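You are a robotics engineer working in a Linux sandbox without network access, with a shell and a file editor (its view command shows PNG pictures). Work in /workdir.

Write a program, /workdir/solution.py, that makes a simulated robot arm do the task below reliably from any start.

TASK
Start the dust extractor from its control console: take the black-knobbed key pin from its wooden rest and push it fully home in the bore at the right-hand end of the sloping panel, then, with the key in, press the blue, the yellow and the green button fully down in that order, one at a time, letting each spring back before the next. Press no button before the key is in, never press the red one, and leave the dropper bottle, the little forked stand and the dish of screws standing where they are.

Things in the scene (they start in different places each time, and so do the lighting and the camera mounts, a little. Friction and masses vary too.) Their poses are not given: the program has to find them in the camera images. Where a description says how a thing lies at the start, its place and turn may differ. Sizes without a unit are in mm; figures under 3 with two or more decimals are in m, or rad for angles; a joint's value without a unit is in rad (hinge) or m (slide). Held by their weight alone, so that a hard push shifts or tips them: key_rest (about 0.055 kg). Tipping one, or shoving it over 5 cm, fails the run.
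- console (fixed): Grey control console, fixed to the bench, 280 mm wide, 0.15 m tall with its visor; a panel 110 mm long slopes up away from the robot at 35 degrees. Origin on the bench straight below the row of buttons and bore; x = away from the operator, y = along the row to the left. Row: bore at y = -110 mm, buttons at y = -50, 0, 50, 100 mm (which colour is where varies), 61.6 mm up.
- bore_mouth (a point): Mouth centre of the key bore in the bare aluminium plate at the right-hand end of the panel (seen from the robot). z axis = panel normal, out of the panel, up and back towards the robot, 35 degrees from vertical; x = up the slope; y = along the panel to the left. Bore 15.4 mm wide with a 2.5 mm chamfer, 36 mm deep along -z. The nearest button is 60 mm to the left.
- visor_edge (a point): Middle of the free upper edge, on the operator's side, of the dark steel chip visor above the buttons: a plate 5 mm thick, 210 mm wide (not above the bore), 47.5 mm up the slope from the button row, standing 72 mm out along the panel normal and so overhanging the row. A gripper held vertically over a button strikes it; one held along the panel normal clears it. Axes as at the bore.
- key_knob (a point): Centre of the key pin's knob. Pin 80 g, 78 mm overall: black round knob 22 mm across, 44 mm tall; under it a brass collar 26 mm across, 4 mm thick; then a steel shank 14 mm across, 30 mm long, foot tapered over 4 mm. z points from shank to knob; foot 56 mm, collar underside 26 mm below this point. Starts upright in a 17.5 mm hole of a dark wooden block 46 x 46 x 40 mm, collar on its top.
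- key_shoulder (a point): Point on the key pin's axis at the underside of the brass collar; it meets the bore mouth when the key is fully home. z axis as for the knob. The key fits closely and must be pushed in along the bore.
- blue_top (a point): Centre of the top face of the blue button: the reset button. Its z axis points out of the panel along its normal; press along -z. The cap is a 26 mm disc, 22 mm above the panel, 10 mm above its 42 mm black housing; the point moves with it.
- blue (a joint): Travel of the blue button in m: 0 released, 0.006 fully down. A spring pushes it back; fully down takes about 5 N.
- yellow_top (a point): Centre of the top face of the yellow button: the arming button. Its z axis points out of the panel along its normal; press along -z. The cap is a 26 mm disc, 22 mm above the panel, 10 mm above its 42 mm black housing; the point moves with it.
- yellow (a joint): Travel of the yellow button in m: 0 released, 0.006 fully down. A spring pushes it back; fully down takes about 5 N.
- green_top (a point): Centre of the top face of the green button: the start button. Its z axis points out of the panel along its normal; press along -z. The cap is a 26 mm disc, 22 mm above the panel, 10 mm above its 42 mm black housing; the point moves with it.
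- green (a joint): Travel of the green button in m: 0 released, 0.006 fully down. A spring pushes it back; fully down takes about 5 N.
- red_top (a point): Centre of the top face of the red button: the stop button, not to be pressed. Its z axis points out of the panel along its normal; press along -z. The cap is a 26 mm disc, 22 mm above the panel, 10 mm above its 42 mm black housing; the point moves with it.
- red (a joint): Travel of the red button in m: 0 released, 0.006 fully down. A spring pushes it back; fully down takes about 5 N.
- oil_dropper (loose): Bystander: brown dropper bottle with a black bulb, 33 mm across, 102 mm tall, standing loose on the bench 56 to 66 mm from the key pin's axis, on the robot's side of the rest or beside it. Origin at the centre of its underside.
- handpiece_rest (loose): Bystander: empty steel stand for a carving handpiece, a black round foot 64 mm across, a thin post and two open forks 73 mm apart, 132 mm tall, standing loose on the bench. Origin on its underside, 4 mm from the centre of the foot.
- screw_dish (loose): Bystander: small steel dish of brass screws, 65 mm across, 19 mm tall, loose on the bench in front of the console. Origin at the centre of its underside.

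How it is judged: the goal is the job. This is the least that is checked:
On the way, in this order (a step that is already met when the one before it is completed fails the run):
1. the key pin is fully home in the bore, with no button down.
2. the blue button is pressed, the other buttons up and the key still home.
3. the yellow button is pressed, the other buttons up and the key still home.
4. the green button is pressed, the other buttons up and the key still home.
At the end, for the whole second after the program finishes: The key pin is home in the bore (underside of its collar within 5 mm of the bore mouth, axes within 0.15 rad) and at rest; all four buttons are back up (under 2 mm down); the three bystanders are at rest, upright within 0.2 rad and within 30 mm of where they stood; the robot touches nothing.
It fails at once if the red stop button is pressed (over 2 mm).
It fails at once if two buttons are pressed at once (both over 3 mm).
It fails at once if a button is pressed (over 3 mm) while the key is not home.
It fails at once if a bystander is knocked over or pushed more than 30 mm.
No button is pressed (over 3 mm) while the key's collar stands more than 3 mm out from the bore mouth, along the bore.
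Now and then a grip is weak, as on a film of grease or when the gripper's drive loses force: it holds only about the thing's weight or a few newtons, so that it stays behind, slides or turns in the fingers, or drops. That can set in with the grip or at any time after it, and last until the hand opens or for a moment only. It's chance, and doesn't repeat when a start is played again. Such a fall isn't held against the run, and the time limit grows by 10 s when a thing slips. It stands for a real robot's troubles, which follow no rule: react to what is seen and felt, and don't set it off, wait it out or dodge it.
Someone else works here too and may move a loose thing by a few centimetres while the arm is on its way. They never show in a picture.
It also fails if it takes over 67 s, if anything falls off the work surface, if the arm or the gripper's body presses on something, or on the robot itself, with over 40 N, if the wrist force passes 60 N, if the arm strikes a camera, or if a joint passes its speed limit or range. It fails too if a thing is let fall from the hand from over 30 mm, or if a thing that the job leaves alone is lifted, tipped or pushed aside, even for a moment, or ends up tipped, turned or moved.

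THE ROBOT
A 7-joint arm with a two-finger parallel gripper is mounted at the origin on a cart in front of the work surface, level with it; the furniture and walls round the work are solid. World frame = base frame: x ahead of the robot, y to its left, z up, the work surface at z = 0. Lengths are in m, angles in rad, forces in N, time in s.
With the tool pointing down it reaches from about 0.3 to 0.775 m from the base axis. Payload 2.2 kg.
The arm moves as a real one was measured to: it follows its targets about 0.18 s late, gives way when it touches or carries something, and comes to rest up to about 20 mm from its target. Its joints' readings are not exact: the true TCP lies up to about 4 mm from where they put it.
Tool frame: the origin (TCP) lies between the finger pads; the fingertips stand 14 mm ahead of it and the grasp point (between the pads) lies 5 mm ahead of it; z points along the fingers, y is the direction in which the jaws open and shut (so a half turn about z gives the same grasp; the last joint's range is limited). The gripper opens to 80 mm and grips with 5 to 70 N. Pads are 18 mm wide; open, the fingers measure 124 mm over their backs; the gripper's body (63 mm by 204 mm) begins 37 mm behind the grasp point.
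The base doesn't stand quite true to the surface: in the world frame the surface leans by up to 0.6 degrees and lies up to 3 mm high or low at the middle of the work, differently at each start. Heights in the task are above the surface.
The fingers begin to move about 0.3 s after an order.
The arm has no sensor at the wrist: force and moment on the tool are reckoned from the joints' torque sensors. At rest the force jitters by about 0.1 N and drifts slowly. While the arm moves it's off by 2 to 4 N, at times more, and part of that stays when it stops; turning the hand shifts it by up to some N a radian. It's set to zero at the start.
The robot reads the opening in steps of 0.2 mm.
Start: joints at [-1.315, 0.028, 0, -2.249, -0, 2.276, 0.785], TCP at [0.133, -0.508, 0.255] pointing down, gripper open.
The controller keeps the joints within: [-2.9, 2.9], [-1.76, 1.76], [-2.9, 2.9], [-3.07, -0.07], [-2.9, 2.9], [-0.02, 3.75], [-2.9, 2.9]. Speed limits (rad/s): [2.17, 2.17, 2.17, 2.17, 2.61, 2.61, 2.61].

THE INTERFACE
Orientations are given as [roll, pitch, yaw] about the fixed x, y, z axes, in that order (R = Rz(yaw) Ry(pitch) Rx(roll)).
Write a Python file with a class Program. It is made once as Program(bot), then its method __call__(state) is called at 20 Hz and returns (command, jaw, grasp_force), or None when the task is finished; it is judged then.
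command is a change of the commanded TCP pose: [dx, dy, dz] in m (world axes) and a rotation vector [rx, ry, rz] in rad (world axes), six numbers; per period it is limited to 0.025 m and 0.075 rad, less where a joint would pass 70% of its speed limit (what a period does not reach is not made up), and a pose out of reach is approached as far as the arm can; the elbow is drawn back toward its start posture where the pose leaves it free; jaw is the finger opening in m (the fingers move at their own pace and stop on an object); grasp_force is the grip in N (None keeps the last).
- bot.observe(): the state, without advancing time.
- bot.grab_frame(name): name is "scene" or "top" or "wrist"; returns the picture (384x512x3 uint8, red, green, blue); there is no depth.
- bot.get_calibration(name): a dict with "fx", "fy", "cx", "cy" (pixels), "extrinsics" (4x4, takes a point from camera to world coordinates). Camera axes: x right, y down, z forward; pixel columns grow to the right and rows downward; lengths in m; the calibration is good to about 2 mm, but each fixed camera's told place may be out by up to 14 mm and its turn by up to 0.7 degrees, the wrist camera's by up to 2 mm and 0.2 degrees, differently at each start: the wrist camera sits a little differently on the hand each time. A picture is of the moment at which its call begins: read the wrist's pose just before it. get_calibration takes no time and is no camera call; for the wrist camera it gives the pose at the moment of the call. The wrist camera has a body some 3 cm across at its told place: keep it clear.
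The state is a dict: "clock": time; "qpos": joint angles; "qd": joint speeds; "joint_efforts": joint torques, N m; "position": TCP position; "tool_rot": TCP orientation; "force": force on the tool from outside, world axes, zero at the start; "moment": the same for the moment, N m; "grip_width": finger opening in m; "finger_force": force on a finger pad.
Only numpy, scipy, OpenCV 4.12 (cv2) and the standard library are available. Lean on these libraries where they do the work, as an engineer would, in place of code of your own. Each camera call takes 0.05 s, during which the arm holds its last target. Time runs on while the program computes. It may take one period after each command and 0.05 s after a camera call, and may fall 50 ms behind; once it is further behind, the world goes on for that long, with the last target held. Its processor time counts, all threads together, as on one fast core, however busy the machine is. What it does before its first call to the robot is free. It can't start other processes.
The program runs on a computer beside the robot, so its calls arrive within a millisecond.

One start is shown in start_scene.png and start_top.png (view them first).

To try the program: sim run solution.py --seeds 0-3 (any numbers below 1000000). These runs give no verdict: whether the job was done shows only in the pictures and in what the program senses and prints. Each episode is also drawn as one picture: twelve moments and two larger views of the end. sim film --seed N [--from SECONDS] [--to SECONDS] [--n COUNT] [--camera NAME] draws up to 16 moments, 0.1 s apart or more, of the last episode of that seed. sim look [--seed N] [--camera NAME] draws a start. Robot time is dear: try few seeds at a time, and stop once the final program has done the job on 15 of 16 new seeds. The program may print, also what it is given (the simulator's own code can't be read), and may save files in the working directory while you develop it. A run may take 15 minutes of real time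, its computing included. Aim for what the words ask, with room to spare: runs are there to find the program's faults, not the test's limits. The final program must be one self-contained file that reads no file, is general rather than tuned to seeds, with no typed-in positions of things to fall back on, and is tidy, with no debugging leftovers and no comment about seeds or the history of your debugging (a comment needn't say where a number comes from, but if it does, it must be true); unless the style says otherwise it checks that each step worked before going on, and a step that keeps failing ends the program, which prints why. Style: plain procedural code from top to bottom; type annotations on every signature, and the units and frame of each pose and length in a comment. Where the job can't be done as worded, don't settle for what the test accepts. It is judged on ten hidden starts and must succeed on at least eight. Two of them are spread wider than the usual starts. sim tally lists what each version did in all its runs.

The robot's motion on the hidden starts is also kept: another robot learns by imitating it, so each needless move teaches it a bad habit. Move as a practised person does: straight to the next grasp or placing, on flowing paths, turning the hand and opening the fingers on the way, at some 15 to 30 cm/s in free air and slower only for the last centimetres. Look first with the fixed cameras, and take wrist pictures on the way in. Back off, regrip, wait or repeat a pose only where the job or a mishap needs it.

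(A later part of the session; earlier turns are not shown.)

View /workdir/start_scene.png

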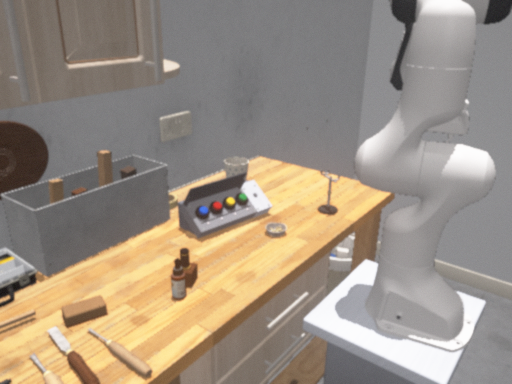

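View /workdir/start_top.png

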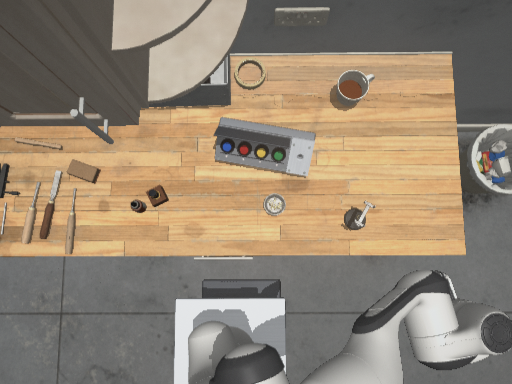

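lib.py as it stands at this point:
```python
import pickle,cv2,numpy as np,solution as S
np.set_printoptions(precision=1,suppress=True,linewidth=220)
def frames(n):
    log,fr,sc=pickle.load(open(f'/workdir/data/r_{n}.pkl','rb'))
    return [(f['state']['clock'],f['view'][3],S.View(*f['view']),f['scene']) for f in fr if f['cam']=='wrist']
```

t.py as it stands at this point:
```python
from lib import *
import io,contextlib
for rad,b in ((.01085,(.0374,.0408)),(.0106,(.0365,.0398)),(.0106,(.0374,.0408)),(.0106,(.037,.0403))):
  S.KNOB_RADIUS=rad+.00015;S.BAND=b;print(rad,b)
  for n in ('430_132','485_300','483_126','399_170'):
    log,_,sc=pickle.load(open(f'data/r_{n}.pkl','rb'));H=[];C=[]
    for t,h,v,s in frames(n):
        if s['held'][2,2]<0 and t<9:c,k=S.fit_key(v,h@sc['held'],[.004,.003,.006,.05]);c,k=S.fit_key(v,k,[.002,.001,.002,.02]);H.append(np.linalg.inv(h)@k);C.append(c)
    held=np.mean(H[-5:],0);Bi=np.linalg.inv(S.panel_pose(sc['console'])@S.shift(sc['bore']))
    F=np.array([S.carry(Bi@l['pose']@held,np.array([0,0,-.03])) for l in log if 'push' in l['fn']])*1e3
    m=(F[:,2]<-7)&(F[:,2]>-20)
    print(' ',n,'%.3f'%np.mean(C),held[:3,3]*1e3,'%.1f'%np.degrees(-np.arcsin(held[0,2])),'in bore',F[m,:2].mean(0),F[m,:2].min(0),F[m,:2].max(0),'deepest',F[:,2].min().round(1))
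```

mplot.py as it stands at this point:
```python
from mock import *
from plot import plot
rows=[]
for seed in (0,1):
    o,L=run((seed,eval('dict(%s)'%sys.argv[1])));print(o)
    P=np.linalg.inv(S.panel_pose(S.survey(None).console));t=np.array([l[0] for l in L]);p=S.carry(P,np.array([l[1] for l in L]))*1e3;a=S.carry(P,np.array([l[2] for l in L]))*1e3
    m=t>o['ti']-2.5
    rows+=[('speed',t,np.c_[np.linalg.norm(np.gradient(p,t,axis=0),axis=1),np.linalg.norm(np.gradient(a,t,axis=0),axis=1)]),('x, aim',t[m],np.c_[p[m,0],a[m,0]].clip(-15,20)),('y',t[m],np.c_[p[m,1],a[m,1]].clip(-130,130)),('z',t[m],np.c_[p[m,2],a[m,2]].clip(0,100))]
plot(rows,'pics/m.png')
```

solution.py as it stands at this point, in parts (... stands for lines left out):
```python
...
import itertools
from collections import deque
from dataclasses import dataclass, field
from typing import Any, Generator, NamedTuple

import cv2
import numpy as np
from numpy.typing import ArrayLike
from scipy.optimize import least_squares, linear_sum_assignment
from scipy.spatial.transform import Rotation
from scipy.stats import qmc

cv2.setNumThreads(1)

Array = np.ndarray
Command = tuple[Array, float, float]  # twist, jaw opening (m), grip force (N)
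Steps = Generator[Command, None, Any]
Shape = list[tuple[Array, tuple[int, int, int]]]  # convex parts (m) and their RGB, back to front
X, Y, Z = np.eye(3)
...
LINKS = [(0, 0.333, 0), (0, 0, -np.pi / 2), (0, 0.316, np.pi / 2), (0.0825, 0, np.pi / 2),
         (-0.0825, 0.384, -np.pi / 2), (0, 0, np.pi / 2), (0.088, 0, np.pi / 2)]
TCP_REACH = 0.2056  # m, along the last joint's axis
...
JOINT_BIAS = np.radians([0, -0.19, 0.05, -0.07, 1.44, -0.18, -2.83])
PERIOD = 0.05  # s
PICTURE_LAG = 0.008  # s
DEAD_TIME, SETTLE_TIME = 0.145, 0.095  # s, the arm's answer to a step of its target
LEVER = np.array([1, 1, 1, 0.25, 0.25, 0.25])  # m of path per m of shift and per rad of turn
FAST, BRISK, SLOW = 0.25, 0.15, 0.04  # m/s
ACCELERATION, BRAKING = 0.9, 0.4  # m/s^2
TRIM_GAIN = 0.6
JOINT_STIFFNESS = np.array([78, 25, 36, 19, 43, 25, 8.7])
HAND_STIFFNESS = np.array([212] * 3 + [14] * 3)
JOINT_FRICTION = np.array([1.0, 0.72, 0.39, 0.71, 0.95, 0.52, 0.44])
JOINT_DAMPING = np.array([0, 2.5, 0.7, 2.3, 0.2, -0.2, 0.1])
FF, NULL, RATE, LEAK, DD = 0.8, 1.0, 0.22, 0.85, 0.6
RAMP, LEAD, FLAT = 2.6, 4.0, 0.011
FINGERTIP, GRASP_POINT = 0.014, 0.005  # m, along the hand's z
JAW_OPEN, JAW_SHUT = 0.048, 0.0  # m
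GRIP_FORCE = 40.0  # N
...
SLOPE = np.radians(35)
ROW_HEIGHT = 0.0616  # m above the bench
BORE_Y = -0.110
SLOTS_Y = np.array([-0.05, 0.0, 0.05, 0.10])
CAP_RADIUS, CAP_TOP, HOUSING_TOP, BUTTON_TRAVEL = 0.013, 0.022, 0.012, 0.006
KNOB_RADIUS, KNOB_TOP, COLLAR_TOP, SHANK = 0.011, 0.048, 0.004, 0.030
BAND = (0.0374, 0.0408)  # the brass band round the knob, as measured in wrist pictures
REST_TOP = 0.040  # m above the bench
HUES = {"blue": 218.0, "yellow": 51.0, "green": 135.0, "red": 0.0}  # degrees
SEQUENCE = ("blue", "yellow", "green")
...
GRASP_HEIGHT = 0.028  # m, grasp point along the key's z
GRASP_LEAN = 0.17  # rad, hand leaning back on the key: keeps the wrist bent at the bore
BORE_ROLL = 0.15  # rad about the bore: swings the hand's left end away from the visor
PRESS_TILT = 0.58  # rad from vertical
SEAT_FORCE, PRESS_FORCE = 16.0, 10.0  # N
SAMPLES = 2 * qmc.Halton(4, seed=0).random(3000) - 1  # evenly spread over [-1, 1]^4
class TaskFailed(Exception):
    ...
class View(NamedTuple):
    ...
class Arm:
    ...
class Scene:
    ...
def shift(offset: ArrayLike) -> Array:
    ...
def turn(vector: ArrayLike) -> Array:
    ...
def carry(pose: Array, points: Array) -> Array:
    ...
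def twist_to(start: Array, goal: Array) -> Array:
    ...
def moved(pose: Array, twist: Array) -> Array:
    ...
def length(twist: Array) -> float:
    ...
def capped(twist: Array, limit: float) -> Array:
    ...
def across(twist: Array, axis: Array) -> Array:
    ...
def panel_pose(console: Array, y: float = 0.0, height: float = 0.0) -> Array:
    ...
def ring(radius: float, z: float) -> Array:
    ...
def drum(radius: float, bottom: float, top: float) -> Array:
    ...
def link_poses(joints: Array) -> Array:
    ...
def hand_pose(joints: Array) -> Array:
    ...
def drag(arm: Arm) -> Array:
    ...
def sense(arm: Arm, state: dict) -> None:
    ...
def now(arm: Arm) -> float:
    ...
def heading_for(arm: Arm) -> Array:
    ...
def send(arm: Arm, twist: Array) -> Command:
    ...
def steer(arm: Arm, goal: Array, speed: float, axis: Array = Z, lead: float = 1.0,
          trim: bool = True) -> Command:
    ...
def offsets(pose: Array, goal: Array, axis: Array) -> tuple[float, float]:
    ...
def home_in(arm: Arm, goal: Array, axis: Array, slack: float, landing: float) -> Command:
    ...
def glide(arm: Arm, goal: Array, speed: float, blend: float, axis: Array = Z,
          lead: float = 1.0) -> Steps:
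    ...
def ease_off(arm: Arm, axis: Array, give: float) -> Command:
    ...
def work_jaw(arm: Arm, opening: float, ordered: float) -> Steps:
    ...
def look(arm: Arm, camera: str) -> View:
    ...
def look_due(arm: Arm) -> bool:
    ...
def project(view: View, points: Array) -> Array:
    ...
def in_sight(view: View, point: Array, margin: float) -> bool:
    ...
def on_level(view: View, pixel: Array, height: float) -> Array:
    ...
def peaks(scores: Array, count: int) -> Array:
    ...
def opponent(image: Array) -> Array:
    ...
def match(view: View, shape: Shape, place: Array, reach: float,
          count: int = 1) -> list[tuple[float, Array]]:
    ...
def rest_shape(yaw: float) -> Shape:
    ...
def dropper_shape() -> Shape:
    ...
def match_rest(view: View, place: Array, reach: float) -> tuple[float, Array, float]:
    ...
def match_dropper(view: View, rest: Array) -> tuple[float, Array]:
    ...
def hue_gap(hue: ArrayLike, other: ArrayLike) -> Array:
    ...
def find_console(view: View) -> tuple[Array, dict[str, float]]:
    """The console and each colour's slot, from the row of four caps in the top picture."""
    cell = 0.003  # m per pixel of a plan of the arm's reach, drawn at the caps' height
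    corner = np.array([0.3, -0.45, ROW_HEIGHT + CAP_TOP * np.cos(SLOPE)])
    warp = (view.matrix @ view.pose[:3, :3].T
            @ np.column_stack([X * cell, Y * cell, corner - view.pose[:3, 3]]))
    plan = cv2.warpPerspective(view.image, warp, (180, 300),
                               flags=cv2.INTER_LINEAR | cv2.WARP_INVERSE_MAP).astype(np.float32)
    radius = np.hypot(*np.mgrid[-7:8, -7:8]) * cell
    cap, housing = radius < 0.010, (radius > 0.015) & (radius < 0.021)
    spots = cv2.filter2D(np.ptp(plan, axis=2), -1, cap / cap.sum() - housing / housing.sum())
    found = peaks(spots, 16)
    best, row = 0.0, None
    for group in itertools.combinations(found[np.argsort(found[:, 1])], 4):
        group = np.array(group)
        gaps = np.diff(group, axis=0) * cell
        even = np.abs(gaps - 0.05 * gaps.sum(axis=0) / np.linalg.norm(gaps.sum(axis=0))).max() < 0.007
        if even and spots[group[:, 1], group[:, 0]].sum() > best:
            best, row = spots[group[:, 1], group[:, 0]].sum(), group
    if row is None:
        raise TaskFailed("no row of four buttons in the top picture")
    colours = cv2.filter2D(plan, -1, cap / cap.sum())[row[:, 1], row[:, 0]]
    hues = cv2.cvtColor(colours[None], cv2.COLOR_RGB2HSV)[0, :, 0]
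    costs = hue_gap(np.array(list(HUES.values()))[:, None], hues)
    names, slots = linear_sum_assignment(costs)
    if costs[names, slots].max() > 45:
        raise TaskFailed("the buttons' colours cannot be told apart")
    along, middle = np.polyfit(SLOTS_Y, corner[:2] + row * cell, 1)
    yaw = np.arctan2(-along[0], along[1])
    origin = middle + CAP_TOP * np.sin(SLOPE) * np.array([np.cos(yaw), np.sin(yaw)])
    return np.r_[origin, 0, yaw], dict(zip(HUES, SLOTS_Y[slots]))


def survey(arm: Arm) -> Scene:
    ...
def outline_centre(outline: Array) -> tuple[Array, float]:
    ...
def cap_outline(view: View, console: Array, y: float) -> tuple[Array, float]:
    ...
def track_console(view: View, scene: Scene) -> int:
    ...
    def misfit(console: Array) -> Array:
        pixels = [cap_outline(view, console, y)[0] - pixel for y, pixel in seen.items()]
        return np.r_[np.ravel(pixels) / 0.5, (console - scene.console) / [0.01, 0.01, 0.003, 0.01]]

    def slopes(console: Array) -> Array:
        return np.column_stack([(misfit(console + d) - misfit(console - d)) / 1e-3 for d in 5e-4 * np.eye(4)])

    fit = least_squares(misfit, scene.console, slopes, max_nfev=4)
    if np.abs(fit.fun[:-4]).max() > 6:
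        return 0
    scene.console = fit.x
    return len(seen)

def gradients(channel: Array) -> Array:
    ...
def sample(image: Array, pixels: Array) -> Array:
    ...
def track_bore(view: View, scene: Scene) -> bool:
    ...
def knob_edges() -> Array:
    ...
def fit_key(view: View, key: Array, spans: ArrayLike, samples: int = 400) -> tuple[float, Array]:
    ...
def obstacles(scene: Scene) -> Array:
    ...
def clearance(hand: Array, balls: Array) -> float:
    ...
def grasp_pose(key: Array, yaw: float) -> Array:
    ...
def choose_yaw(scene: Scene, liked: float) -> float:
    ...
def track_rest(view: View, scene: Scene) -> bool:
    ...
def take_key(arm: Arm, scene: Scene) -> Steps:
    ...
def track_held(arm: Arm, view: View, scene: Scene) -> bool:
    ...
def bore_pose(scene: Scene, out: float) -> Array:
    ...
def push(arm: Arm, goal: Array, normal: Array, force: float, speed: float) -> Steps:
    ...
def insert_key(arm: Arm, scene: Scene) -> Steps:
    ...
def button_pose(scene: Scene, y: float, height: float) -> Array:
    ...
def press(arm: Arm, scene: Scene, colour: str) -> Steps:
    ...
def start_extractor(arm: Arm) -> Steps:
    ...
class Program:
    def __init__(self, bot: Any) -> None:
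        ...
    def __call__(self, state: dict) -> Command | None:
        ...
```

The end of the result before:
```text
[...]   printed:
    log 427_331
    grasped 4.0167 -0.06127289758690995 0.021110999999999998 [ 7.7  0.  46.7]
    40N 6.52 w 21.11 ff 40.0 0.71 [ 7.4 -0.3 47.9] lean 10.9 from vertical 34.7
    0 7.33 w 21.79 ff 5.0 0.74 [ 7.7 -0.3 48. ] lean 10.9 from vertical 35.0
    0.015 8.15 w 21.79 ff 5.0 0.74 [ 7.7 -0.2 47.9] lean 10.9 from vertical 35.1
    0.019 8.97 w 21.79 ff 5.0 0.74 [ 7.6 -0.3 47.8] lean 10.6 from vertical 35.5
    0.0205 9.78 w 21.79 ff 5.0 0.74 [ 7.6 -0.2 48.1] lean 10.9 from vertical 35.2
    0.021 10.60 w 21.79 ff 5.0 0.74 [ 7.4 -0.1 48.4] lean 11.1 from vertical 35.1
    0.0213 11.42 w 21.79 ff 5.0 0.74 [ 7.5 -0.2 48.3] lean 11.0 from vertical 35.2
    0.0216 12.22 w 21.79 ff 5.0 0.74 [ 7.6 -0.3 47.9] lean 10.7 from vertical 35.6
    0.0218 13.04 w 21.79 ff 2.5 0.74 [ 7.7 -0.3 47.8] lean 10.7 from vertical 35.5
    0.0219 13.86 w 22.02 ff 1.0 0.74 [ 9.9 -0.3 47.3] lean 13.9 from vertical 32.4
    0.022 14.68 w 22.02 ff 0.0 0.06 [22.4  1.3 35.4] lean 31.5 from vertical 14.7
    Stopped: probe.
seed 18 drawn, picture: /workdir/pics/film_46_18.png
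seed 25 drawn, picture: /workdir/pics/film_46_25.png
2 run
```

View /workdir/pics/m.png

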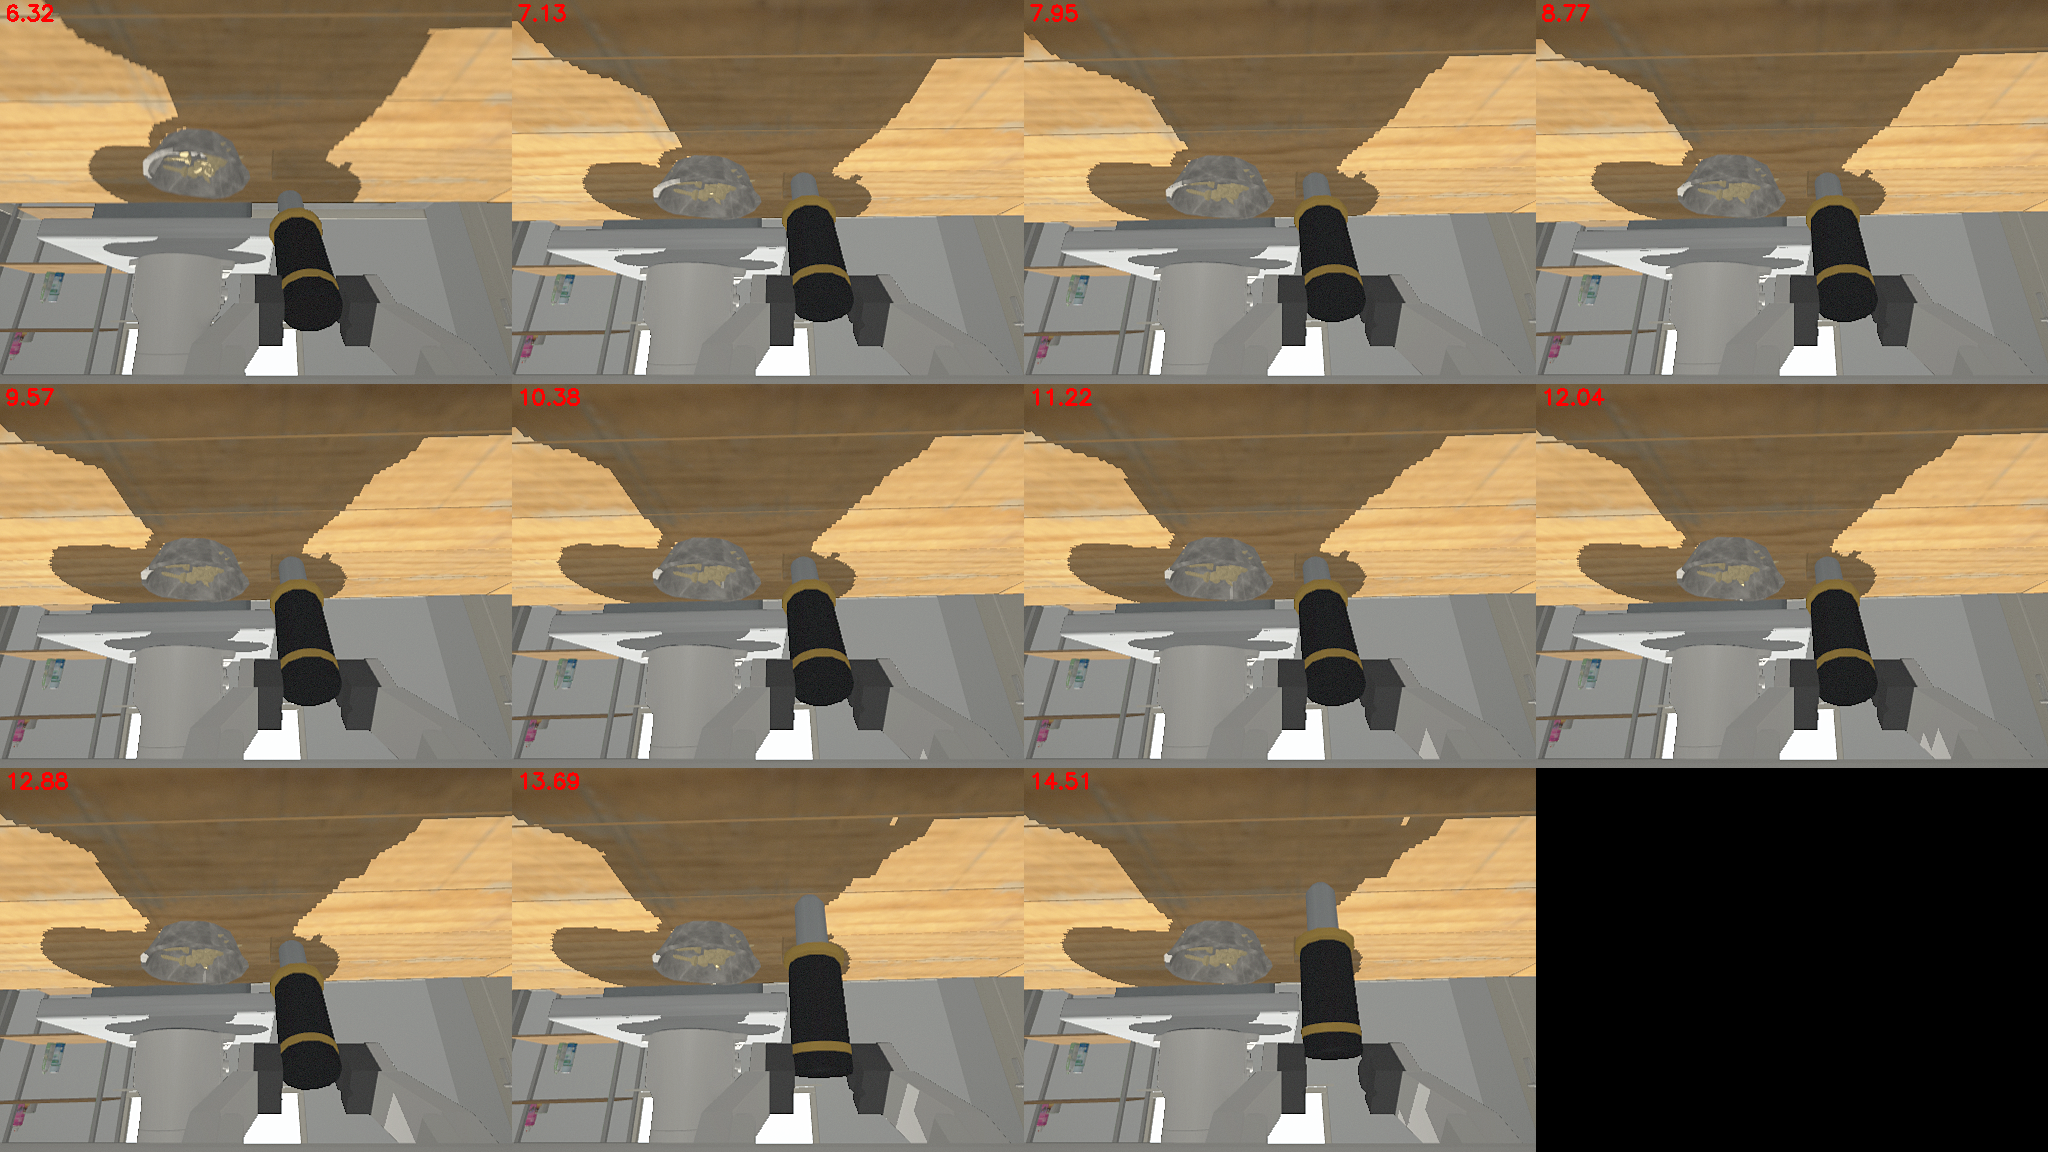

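```bash
cd /workdir; cp keep/r_399_350.pkl keep/r_427_331.pkl data/; python3 - <<'E'
s=open('solution.py').read()
def cut(a,b,new):
    global s
    i=s.index(a);j=s.index(b,i);s=s[:i]+new+s[j:]
cut("    spots = cv2.filter2D(np.ptp","    colours = cv2.filter2D",'''    contrast = cv2.filter2D(np.log(plan.max(axis=2) + 10), -1, cap / cap.sum() - housing / housing.sum())
    spots = contrast * cv2.filter2D(np.ptp(plan, axis=2), -1, cap / cap.sum())
    best, row = 0.0, None
    for first, last in itertools.permutations(peaks(spots, 30), 2):
        if last[1] - first[1] > abs(last[0] - first[0]) and abs(np.linalg.norm(last - first) * cell - 0.15) < 0.01:
            group = np.linspace(first, last, 4).round().astype(int)
            if spots[group[:, 1], group[:, 0]].min() > best:
                best, row = spots[group[:, 1], group[:, 0]].min(), group
    print("row", best)
    if row is None:
        raise TaskFailed("no row of four buttons in the top picture")
''')
open('solution.py','w').write(s)
E
cat > tops.py <<'E'
from lib import *
import glob
def tops():
    o=[]
    for i in range(16):
        d=pickle.load(open(f'/workdir/data/s{i}.pkl','rb'));im,c=d['top'];o.append((str(i),S.View(im,np.array([[c['fx'],0,c['cx']],[0,c['fy'],c['cy']],[0,0,1]]),c['extrinsics'],np.eye(4)),None))
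    for f in sorted(glob.glob('/workdir/keep/r_*.pkl')):
        log,fr,sc=pickle.load(open(f,'rb'));o.append((f[-11:-4],S.View(*fr[0]['view']),(log,sc)))
    return o
E
cat > t.py <<'E'
from tops import *
from solution import X,Y,Z
import io,contextlib
def stand(yaw):
    bar=S.carry(S.turn(Z*yaw),np.array([[x,y,z] for x in(-.04,.04) for y in(-.005,.005) for z in (.105,.112)]))
    return [(S.drum(.032,0,.008),(60,60,60)),(S.drum(.004,.008,.11),(170,170,165)),(bar,(205,205,205))]
ims=[]
for n,v,r in tops():
    b=io.StringIO()
    with contextlib.redirect_stdout(b):c,sl=S.find_console(v)
    C=np.linalg.inv(S.shift(c[:3])@S.turn(Z*c[3]));res=[]
    for sc,p in S.match(v,stand(0)[:2],.45*X,.45,8):
        l=S.carry(C,p)
        if l[0]>-.06 and abs(l[1])<.17 or p[0]<.28:continue
        res.append(max([(*S.match(v,stand(y),p,.008)[0],y) for y in np.arange(12)*np.pi/12],key=lambda a:a[0]))
    res.sort(key=lambda a:-a[0]);sc,p,y=res[0];txt=''
    if r and r[1]:
        log,s=r;p=p+s['console'][:3]-c[:3];balls=np.c_[S.carry(S.shift(p)@S.turn(Z*y),np.array([[x,yy,.128] for x in(-.037,0,.037) for yy in(-.012,.012)])),np.full(6,.004)]
        cl=[S.clearance(l['pose'],balls) for l in log];txt='clear %.0f %s'%(min(cl)*1e3,log[np.argmin(cl)]['fn'])
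    print(n,b.getvalue()[:9],''.join(k[0] for k in sorted(sl,key=lambda k:-sl[k])),'stand',[round(a[0],2) for a in res[:2]],S.carry(C,p)[:2]*1e3,txt)
    ims.append(cv2.resize(cv2.getRectSubPix(v.image,(50,50),tuple(S.project(v,res[0][1])))[...,::-1],None,fx=4,fy=4))
while len(ims)%9:ims.append(ims[0]*0)
cv2.imwrite('pics/m.png',np.vstack([np.hstack(ims[k:k+9]) for k in range(0,len(ims),9)]))
E
python3 t.py
```

View /workdir/pics/m.png

```text
0 row 66.31 grby stand [0.86, 0.6] [-211.8 -195.8] 
1 row 48.03 rygb stand [0.84, 0.62] [-193.4 -234.5] 
2 row 63.31 gybr stand [0.86, 0.59] [-210.   182.5] 
3 row 84.99 gybr stand [0.87, 0.64] [-190.2 -179.4] 
4 row 72.81 gyrb stand [0.77, 0.53] [-263.  281.] 
5 row 86.92 bryg stand [0.81, 0.53] [ -86.1 -308.2] 
6 row 18.56 gbyr stand [0.82, 0.5] [-180.1  288.8] 
7 row 79.60 rbyg stand [0.85, 0.6] [-148.6 -300.4] 
8 row 98.28 gbyr stand [0.79, 0.49] [-198.3 -232.8] 
9 row 48.12 gryb stand [0.84, 0.57] [-251.6 -167.2] 
10 row 45.69 rybg stand [0.83, 0.6] [-222.9  304.7] 
11 row 38.45 rbgy stand [0.87, 0.57] [-143.1 -214.7] 
12 row 81.04 gbry stand [0.83, 0.56] [-158.8  163.6] 
13 row 32.46 rgyb stand [0.82, 0.62] [-214.9  207.3] 
14 row 81.85 rybg stand [0.82, 0.57] [-65.5 298.7] 
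15 row 33.37 rgby stand [0.74, 0.54] [-238.1  314.5] 
345_246 row 38.54 rbgy stand [0.82, 0.64] [-154.8 -191. ] clear 105 take_key/glide
386_274 row 65.36 rbgy stand [0.84, 0.63] [-189.2  255.6] clear 112 press
399_170 row 38.45 rbgy stand [0.87, 0.57] [-127.8 -211.2] clear 44 insert_key
399_317 row 46.06 gbry stand [0.83, 0.6] [-175.5  289.4] clear 72 press
399_350 row 78.71 ygrb stand [0.84, 0.64] [-218.6  221. ] clear 76 press
409_275 row 23.59 brgy stand [0.83, 0.58] [-49.6 278.1] clear 37 press
426_289 row 32.04 rbyg stand [0.85, 0.6] [-128.9  148.1] clear 19 press
Traceback (most recent call last):
  File "/workdir/t.py", line 10, in <module>
    with contextlib.redirect_stdout(b):c,sl=S.find_console(v)
                                            ~~~~~~~~~~~~~~^^^
  File "/workdir/solution.py", line 434, in find_console
    raise TaskFailed("the buttons' colours cannot be told apart")
solution.TaskFailed: the buttons' colours cannot be told apart
```

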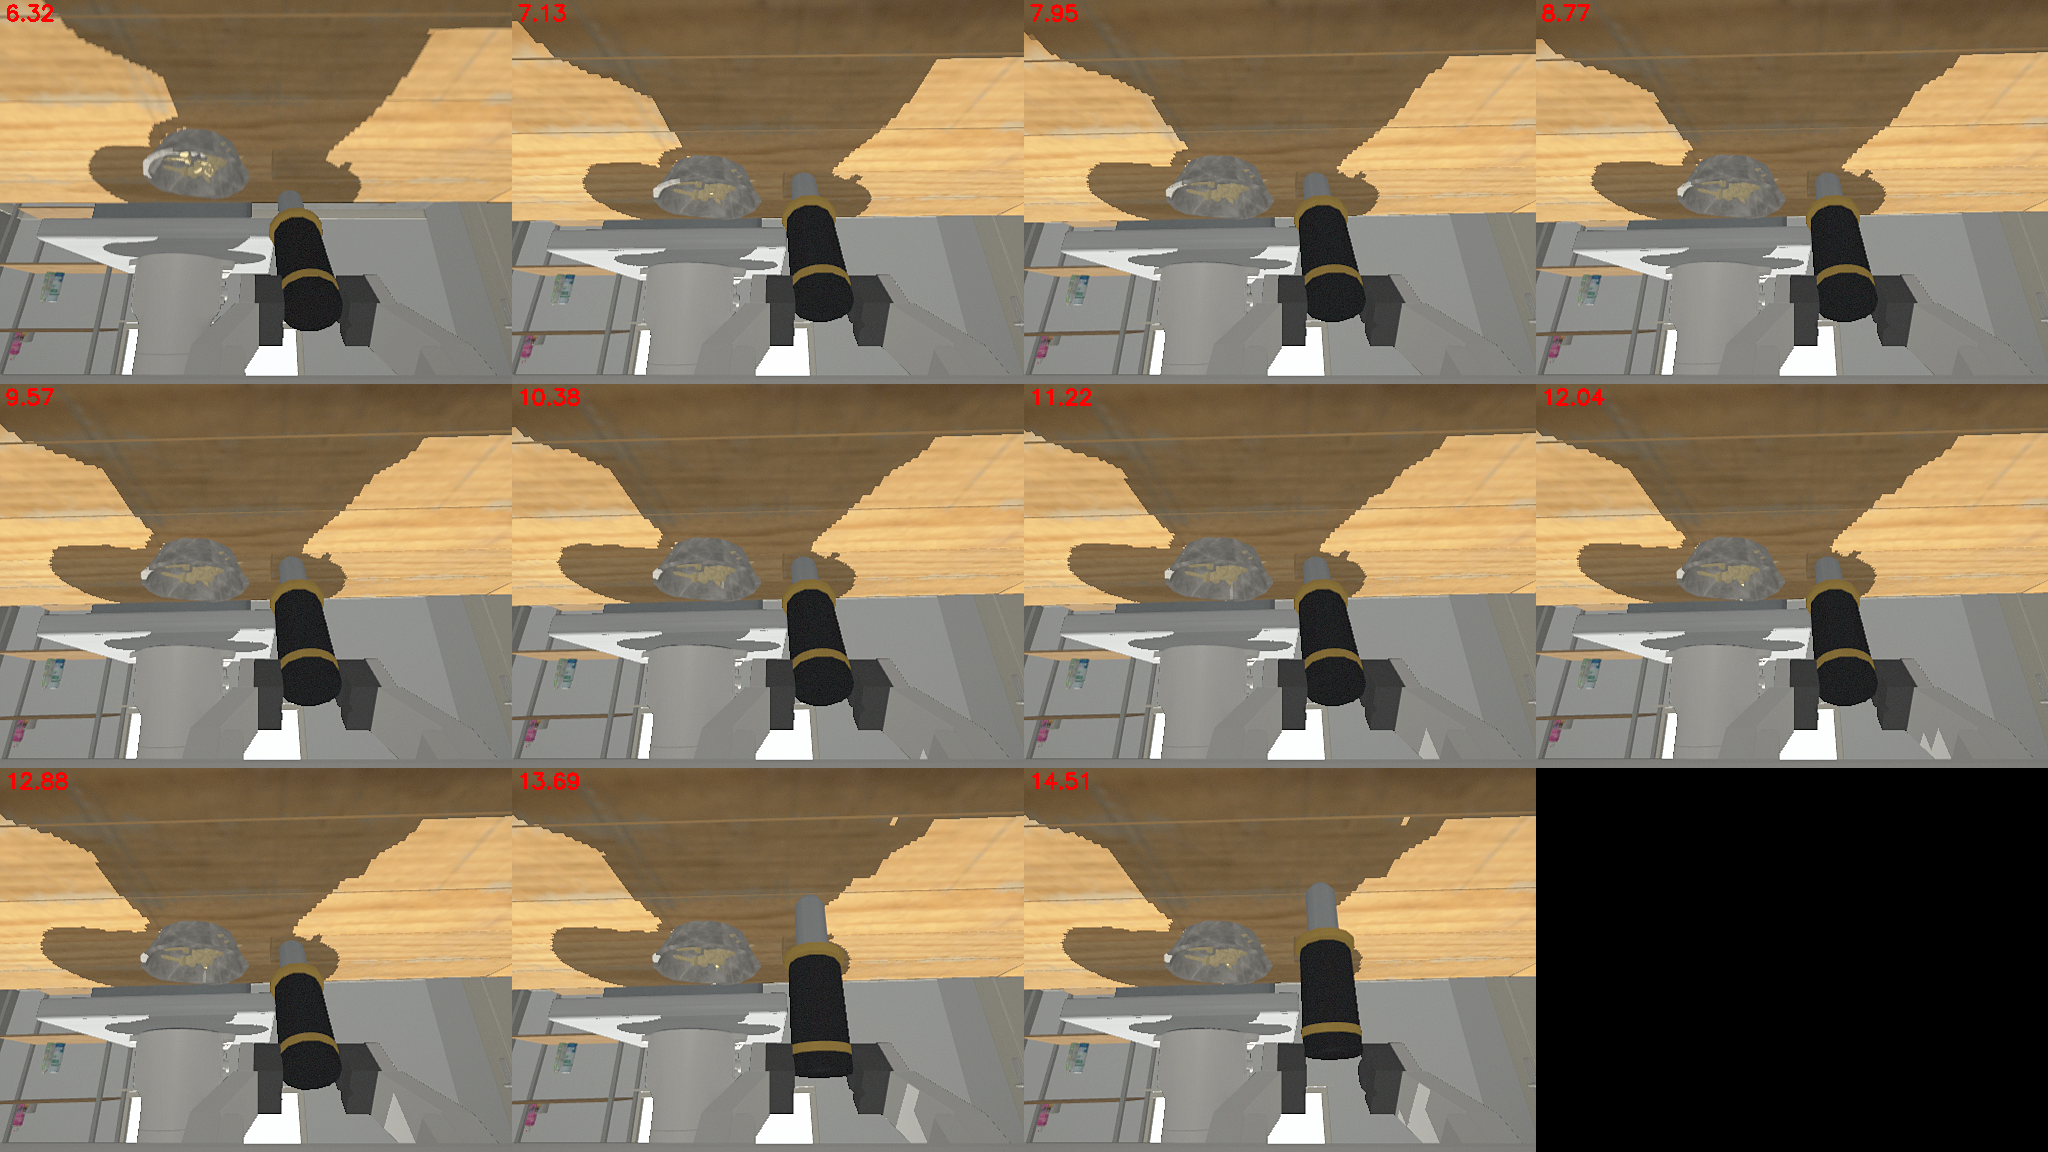

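```bash
cd /workdir; python3 - <<'E'
s=open('solution.py').read()
def cut(a,b,new):
    global s
    i=s.index(a);j=s.index(b,i);s=s[:i]+new+s[j:]
cut("    contrast = cv2.filter2D(np.log","    yaw = np.arctan2(-along",'''    red, green, blue = cv2.split(plan)
    tints = {"blue": blue - np.maximum(red, green), "yellow": np.minimum(red, green) - blue,
             "green": green - np.maximum(red, blue), "red": red - np.maximum(green, blue)}
    spots = {colour: cv2.filter2D(np.maximum(tint, 0), -1, cap / cap.sum() - housing / housing.sum())
             for colour, tint in tints.items()}
    best = (0.0,)
    for at_blue, at_green, order in itertools.product(
            peaks(spots["blue"], 3), peaks(spots["green"], 3), itertools.permutations(SLOTS_Y)):
        slots = dict(zip(spots, order))
        along = (at_green - at_blue) / (slots["green"] - slots["blue"])
        if along[1] > 0 and abs(np.linalg.norm(along) * cell - 1) < 0.12:
            row = (at_blue + np.outer(np.subtract(order, slots["blue"]), along)).round().astype(int)
            patches = [cv2.getRectSubPix(spot, (5, 5), at.tolist()) for spot, at in zip(spots.values(), row)]
            weakest = min(patch.max() for patch in patches)
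            score = sum(patch.max() for patch in patches) * (weakest > 5)
            if score > best[0]:
                best = (score, slots, row + [cv2.minMaxLoc(patch)[3] for patch in patches] - 2)
                print("row", [int(patch.max()) for patch in patches])
    if len(best) == 1:
        raise TaskFailed("no row of four coloured buttons in the top picture")
    _, slots, row = best
    along, middle = np.polyfit(list(slots.values()), corner[:2] + row * cell, 1)
''')
s=s.replace("dict(zip(HUES, SLOTS_Y[slots]))","slots").replace("least_squares, linear_sum_assignment","least_squares")
open('solution.py','w').write(s)
E
sed -i 's/b.getvalue()\[:9\]/b.getvalue().split()[-8:]/' t.py; python3 t.py | tr -d "'"
```

View /workdir/pics/m.png

```text
0 [16,, 54,, 117], row, [69,, 97,, 54,, 117]] grby stand [0.86, 0.6] [-204.7 -201. ] 
1 [row, [58,, 85,, 48,, 107]] rygb stand [0.84, 0.62] [-193.6 -233.7] 
2 [96,, 54,, 9], row, [73,, 96,, 54,, 114]] gybr stand [0.86, 0.59] [-207.7  183. ] 
3 [87,, 60,, 10], row, [63,, 87,, 60,, 118]] gybr stand [0.87, 0.64] [-183.7 -182.8] 
4 [row, [73,, 100,, 57,, 131]] gyrb stand [0.77, 0.53] [-258.4  284.2] 
5 [row, [75,, 100,, 63,, 132]] bryg stand [0.81, 0.53] [ -76.6 -309.6] 
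6 [61,, 39,, 12], row, [42,, 61,, 39,, 68]] gbyr stand [0.82, 0.5] [-184.9  285.8] 
7 [row, [66,, 86,, 52,, 110]] rbyg stand [0.85, 0.6] [-149.8 -299.5] 
8 [110,, 68,, 20], row, [65,, 110,, 68,, 136]] gbyr stand [0.79, 0.49] [-195.3 -233.2] 
9 [row, [42,, 57,, 40,, 70]] gryb stand [0.84, 0.57] [-254.1 -160.2] 
10 [row, [67,, 98,, 52,, 104]] rybg stand [0.83, 0.6] [-228.  300.] 
11 [8,, 36,, 83], row, [52,, 70,, 36,, 83]] rbgy stand [0.87, 0.57] [-146.3 -212. ] 
12 [11,, 56,, 108], row, [69,, 99,, 56,, 108]] gbry stand [0.83, 0.56] [-153.5  166.2] 
13 [row, [57,, 73,, 47,, 92]] rgyb stand [0.82, 0.62] [-214.4  207.5] 
14 [row, [79,, 102,, 67,, 144]] rybg stand [0.82, 0.57] [-70.  297.6] 
15 [6,, 52,, 103], row, [73,, 94,, 52,, 103]] rgby stand [0.74, 0.54] [-232.3  318.5] 
345_246 [13,, 51,, 116], row, [68,, 101,, 51,, 116]] rbgy stand [0.82, 0.64] [-148.4 -189.4] clear 105 take_key/glide
386_274 [9,, 53,, 131], row, [69,, 97,, 53,, 131]] rbgy stand [0.84, 0.63] [-191.1  252.1] clear 111 press
399_170 [8,, 36,, 83], row, [52,, 70,, 36,, 83]] rbgy stand [0.87, 0.57] [-130.9 -208.3] clear 44 insert_key
399_317 [7,, 40,, 101], row, [58,, 80,, 40,, 101]] gbry stand [0.83, 0.6] [-169.6  291.4] clear 71 press
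399_350 [row, [71,, 95,, 61,, 111]] ygrb stand [0.84, 0.64] [-213.6  223.8] clear 75 press
409_275 [6,, 39,, 94], row, [59,, 87,, 39,, 94]] brgy stand [0.83, 0.58] [-43.6 276. ] clear 35 press
426_289 [row, [47,, 57,, 32,, 80]] rbyg stand [0.85, 0.6] [-124.3  148.3] clear 18 press
427_331 [61,, 38,, 8], row, [44,, 61,, 38,, 77]] ygbr stand [0.81, 0.5] [-170.6  349.9] clear 128 press
430_132 [row, [75,, 100,, 63,, 132]] bryg stand [0.81, 0.53] [ -73.3 -308.3] clear 51 insert_key/push
430_365 [row, [40,, 52,, 28,, 73]] rbyg stand [0.83, 0.61] [-197.6  259.2] clear 106 press
433_159 [row, [60,, 81,, 41,, 94]] ybrg stand [0.83, 0.6] [ -76.6 -264.1] clear 23 insert_key/push
436_226 [row, [62,, 75,, 49,, 96]] gyrb stand [0.84, 0.61] [ -17.2 -309.7] clear 38 insert_key
440_328 [15,, 41,, 77], row, [45,, 66,, 41,, 77]] brgy stand [0.78, 0.52] [-109.   337.5] clear 139 press/glide
442_213 [5,, 32,, 17], row, [41,, 52,, 32,, 69]] ybgr stand [0.86, 0.66] [ -95.1 -245.5] clear 11 insert_key
455_295 [14,, 61,, 127], row, [77,, 98,, 61,, 127]] rgby stand [0.79, 0.52] [-111.2  287.6] clear 105 press/glide
458_214 [row, [63,, 87,, 48,, 96]] ybrg stand [0.82, 0.63] [ -99.5 -192.7] clear 9 glide
459_406 [97,, 60,, 5], row, [72,, 97,, 60,, 113]] bgyr stand [0.79, 0.59] [-128.5  202.1] clear 9 press
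483_126 [110,, 68,, 20], row, [65,, 110,, 68,, 136]] gbyr stand [0.79, 0.49] [-195.7 -225.6] clear 77 insert_key
485_300 [96,, 54,, 9], row, [73,, 96,, 54,, 114]] gybr stand [0.86, 0.59] [-221.5  176.6] clear 177 insert_key/push
/r_none [row, [29,, 49,, 32,, 59]] byrg stand [0.83, 0.65] [-199.3  321. ]
```

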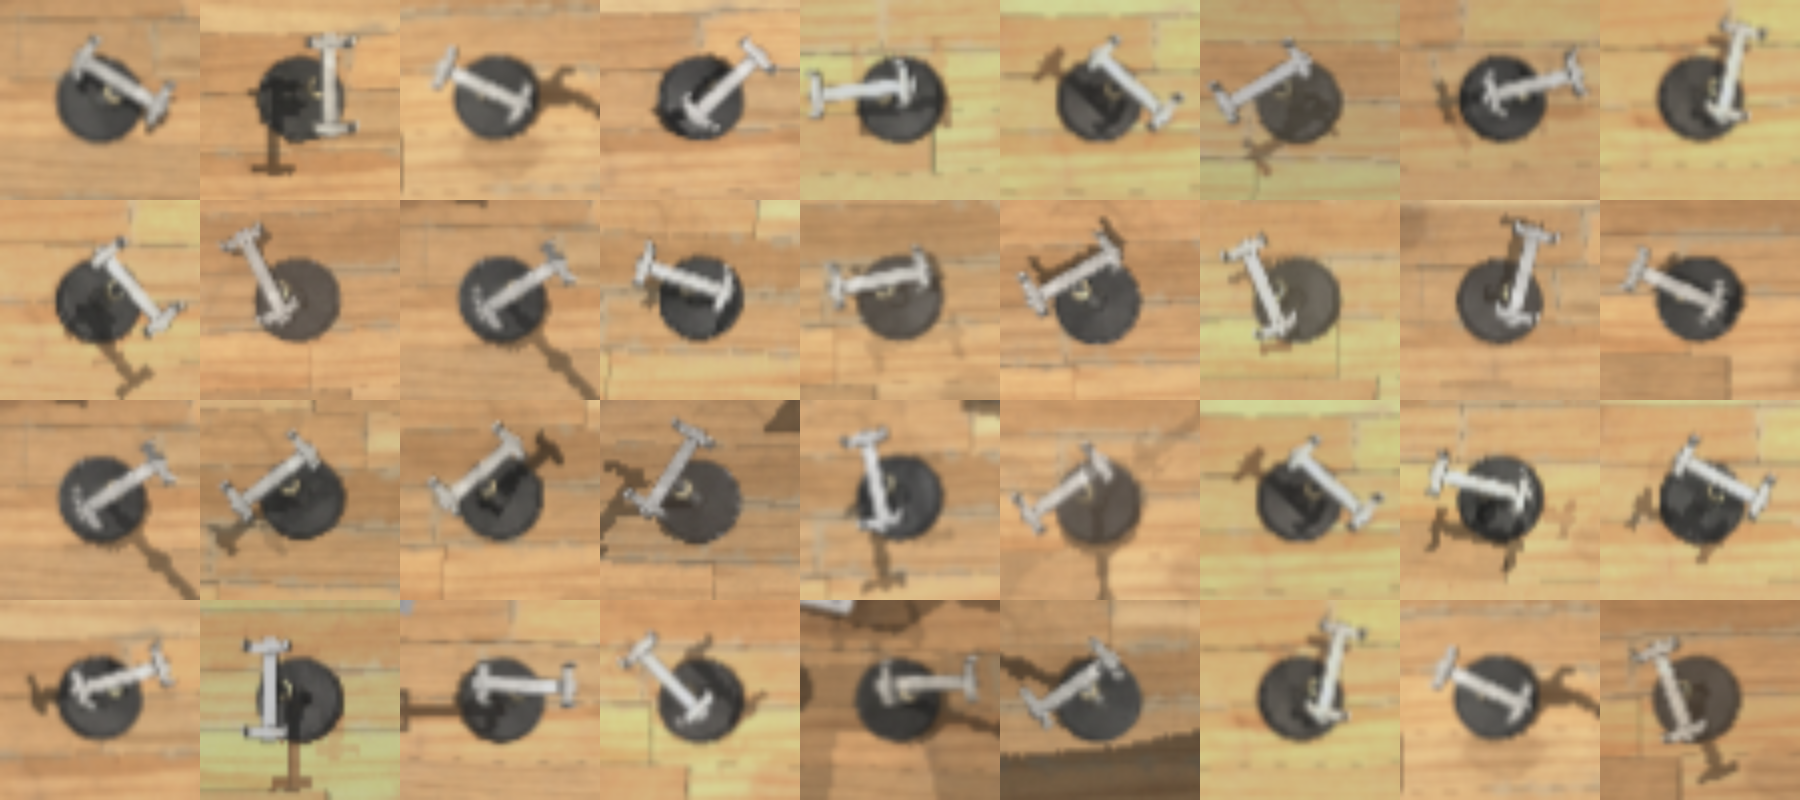

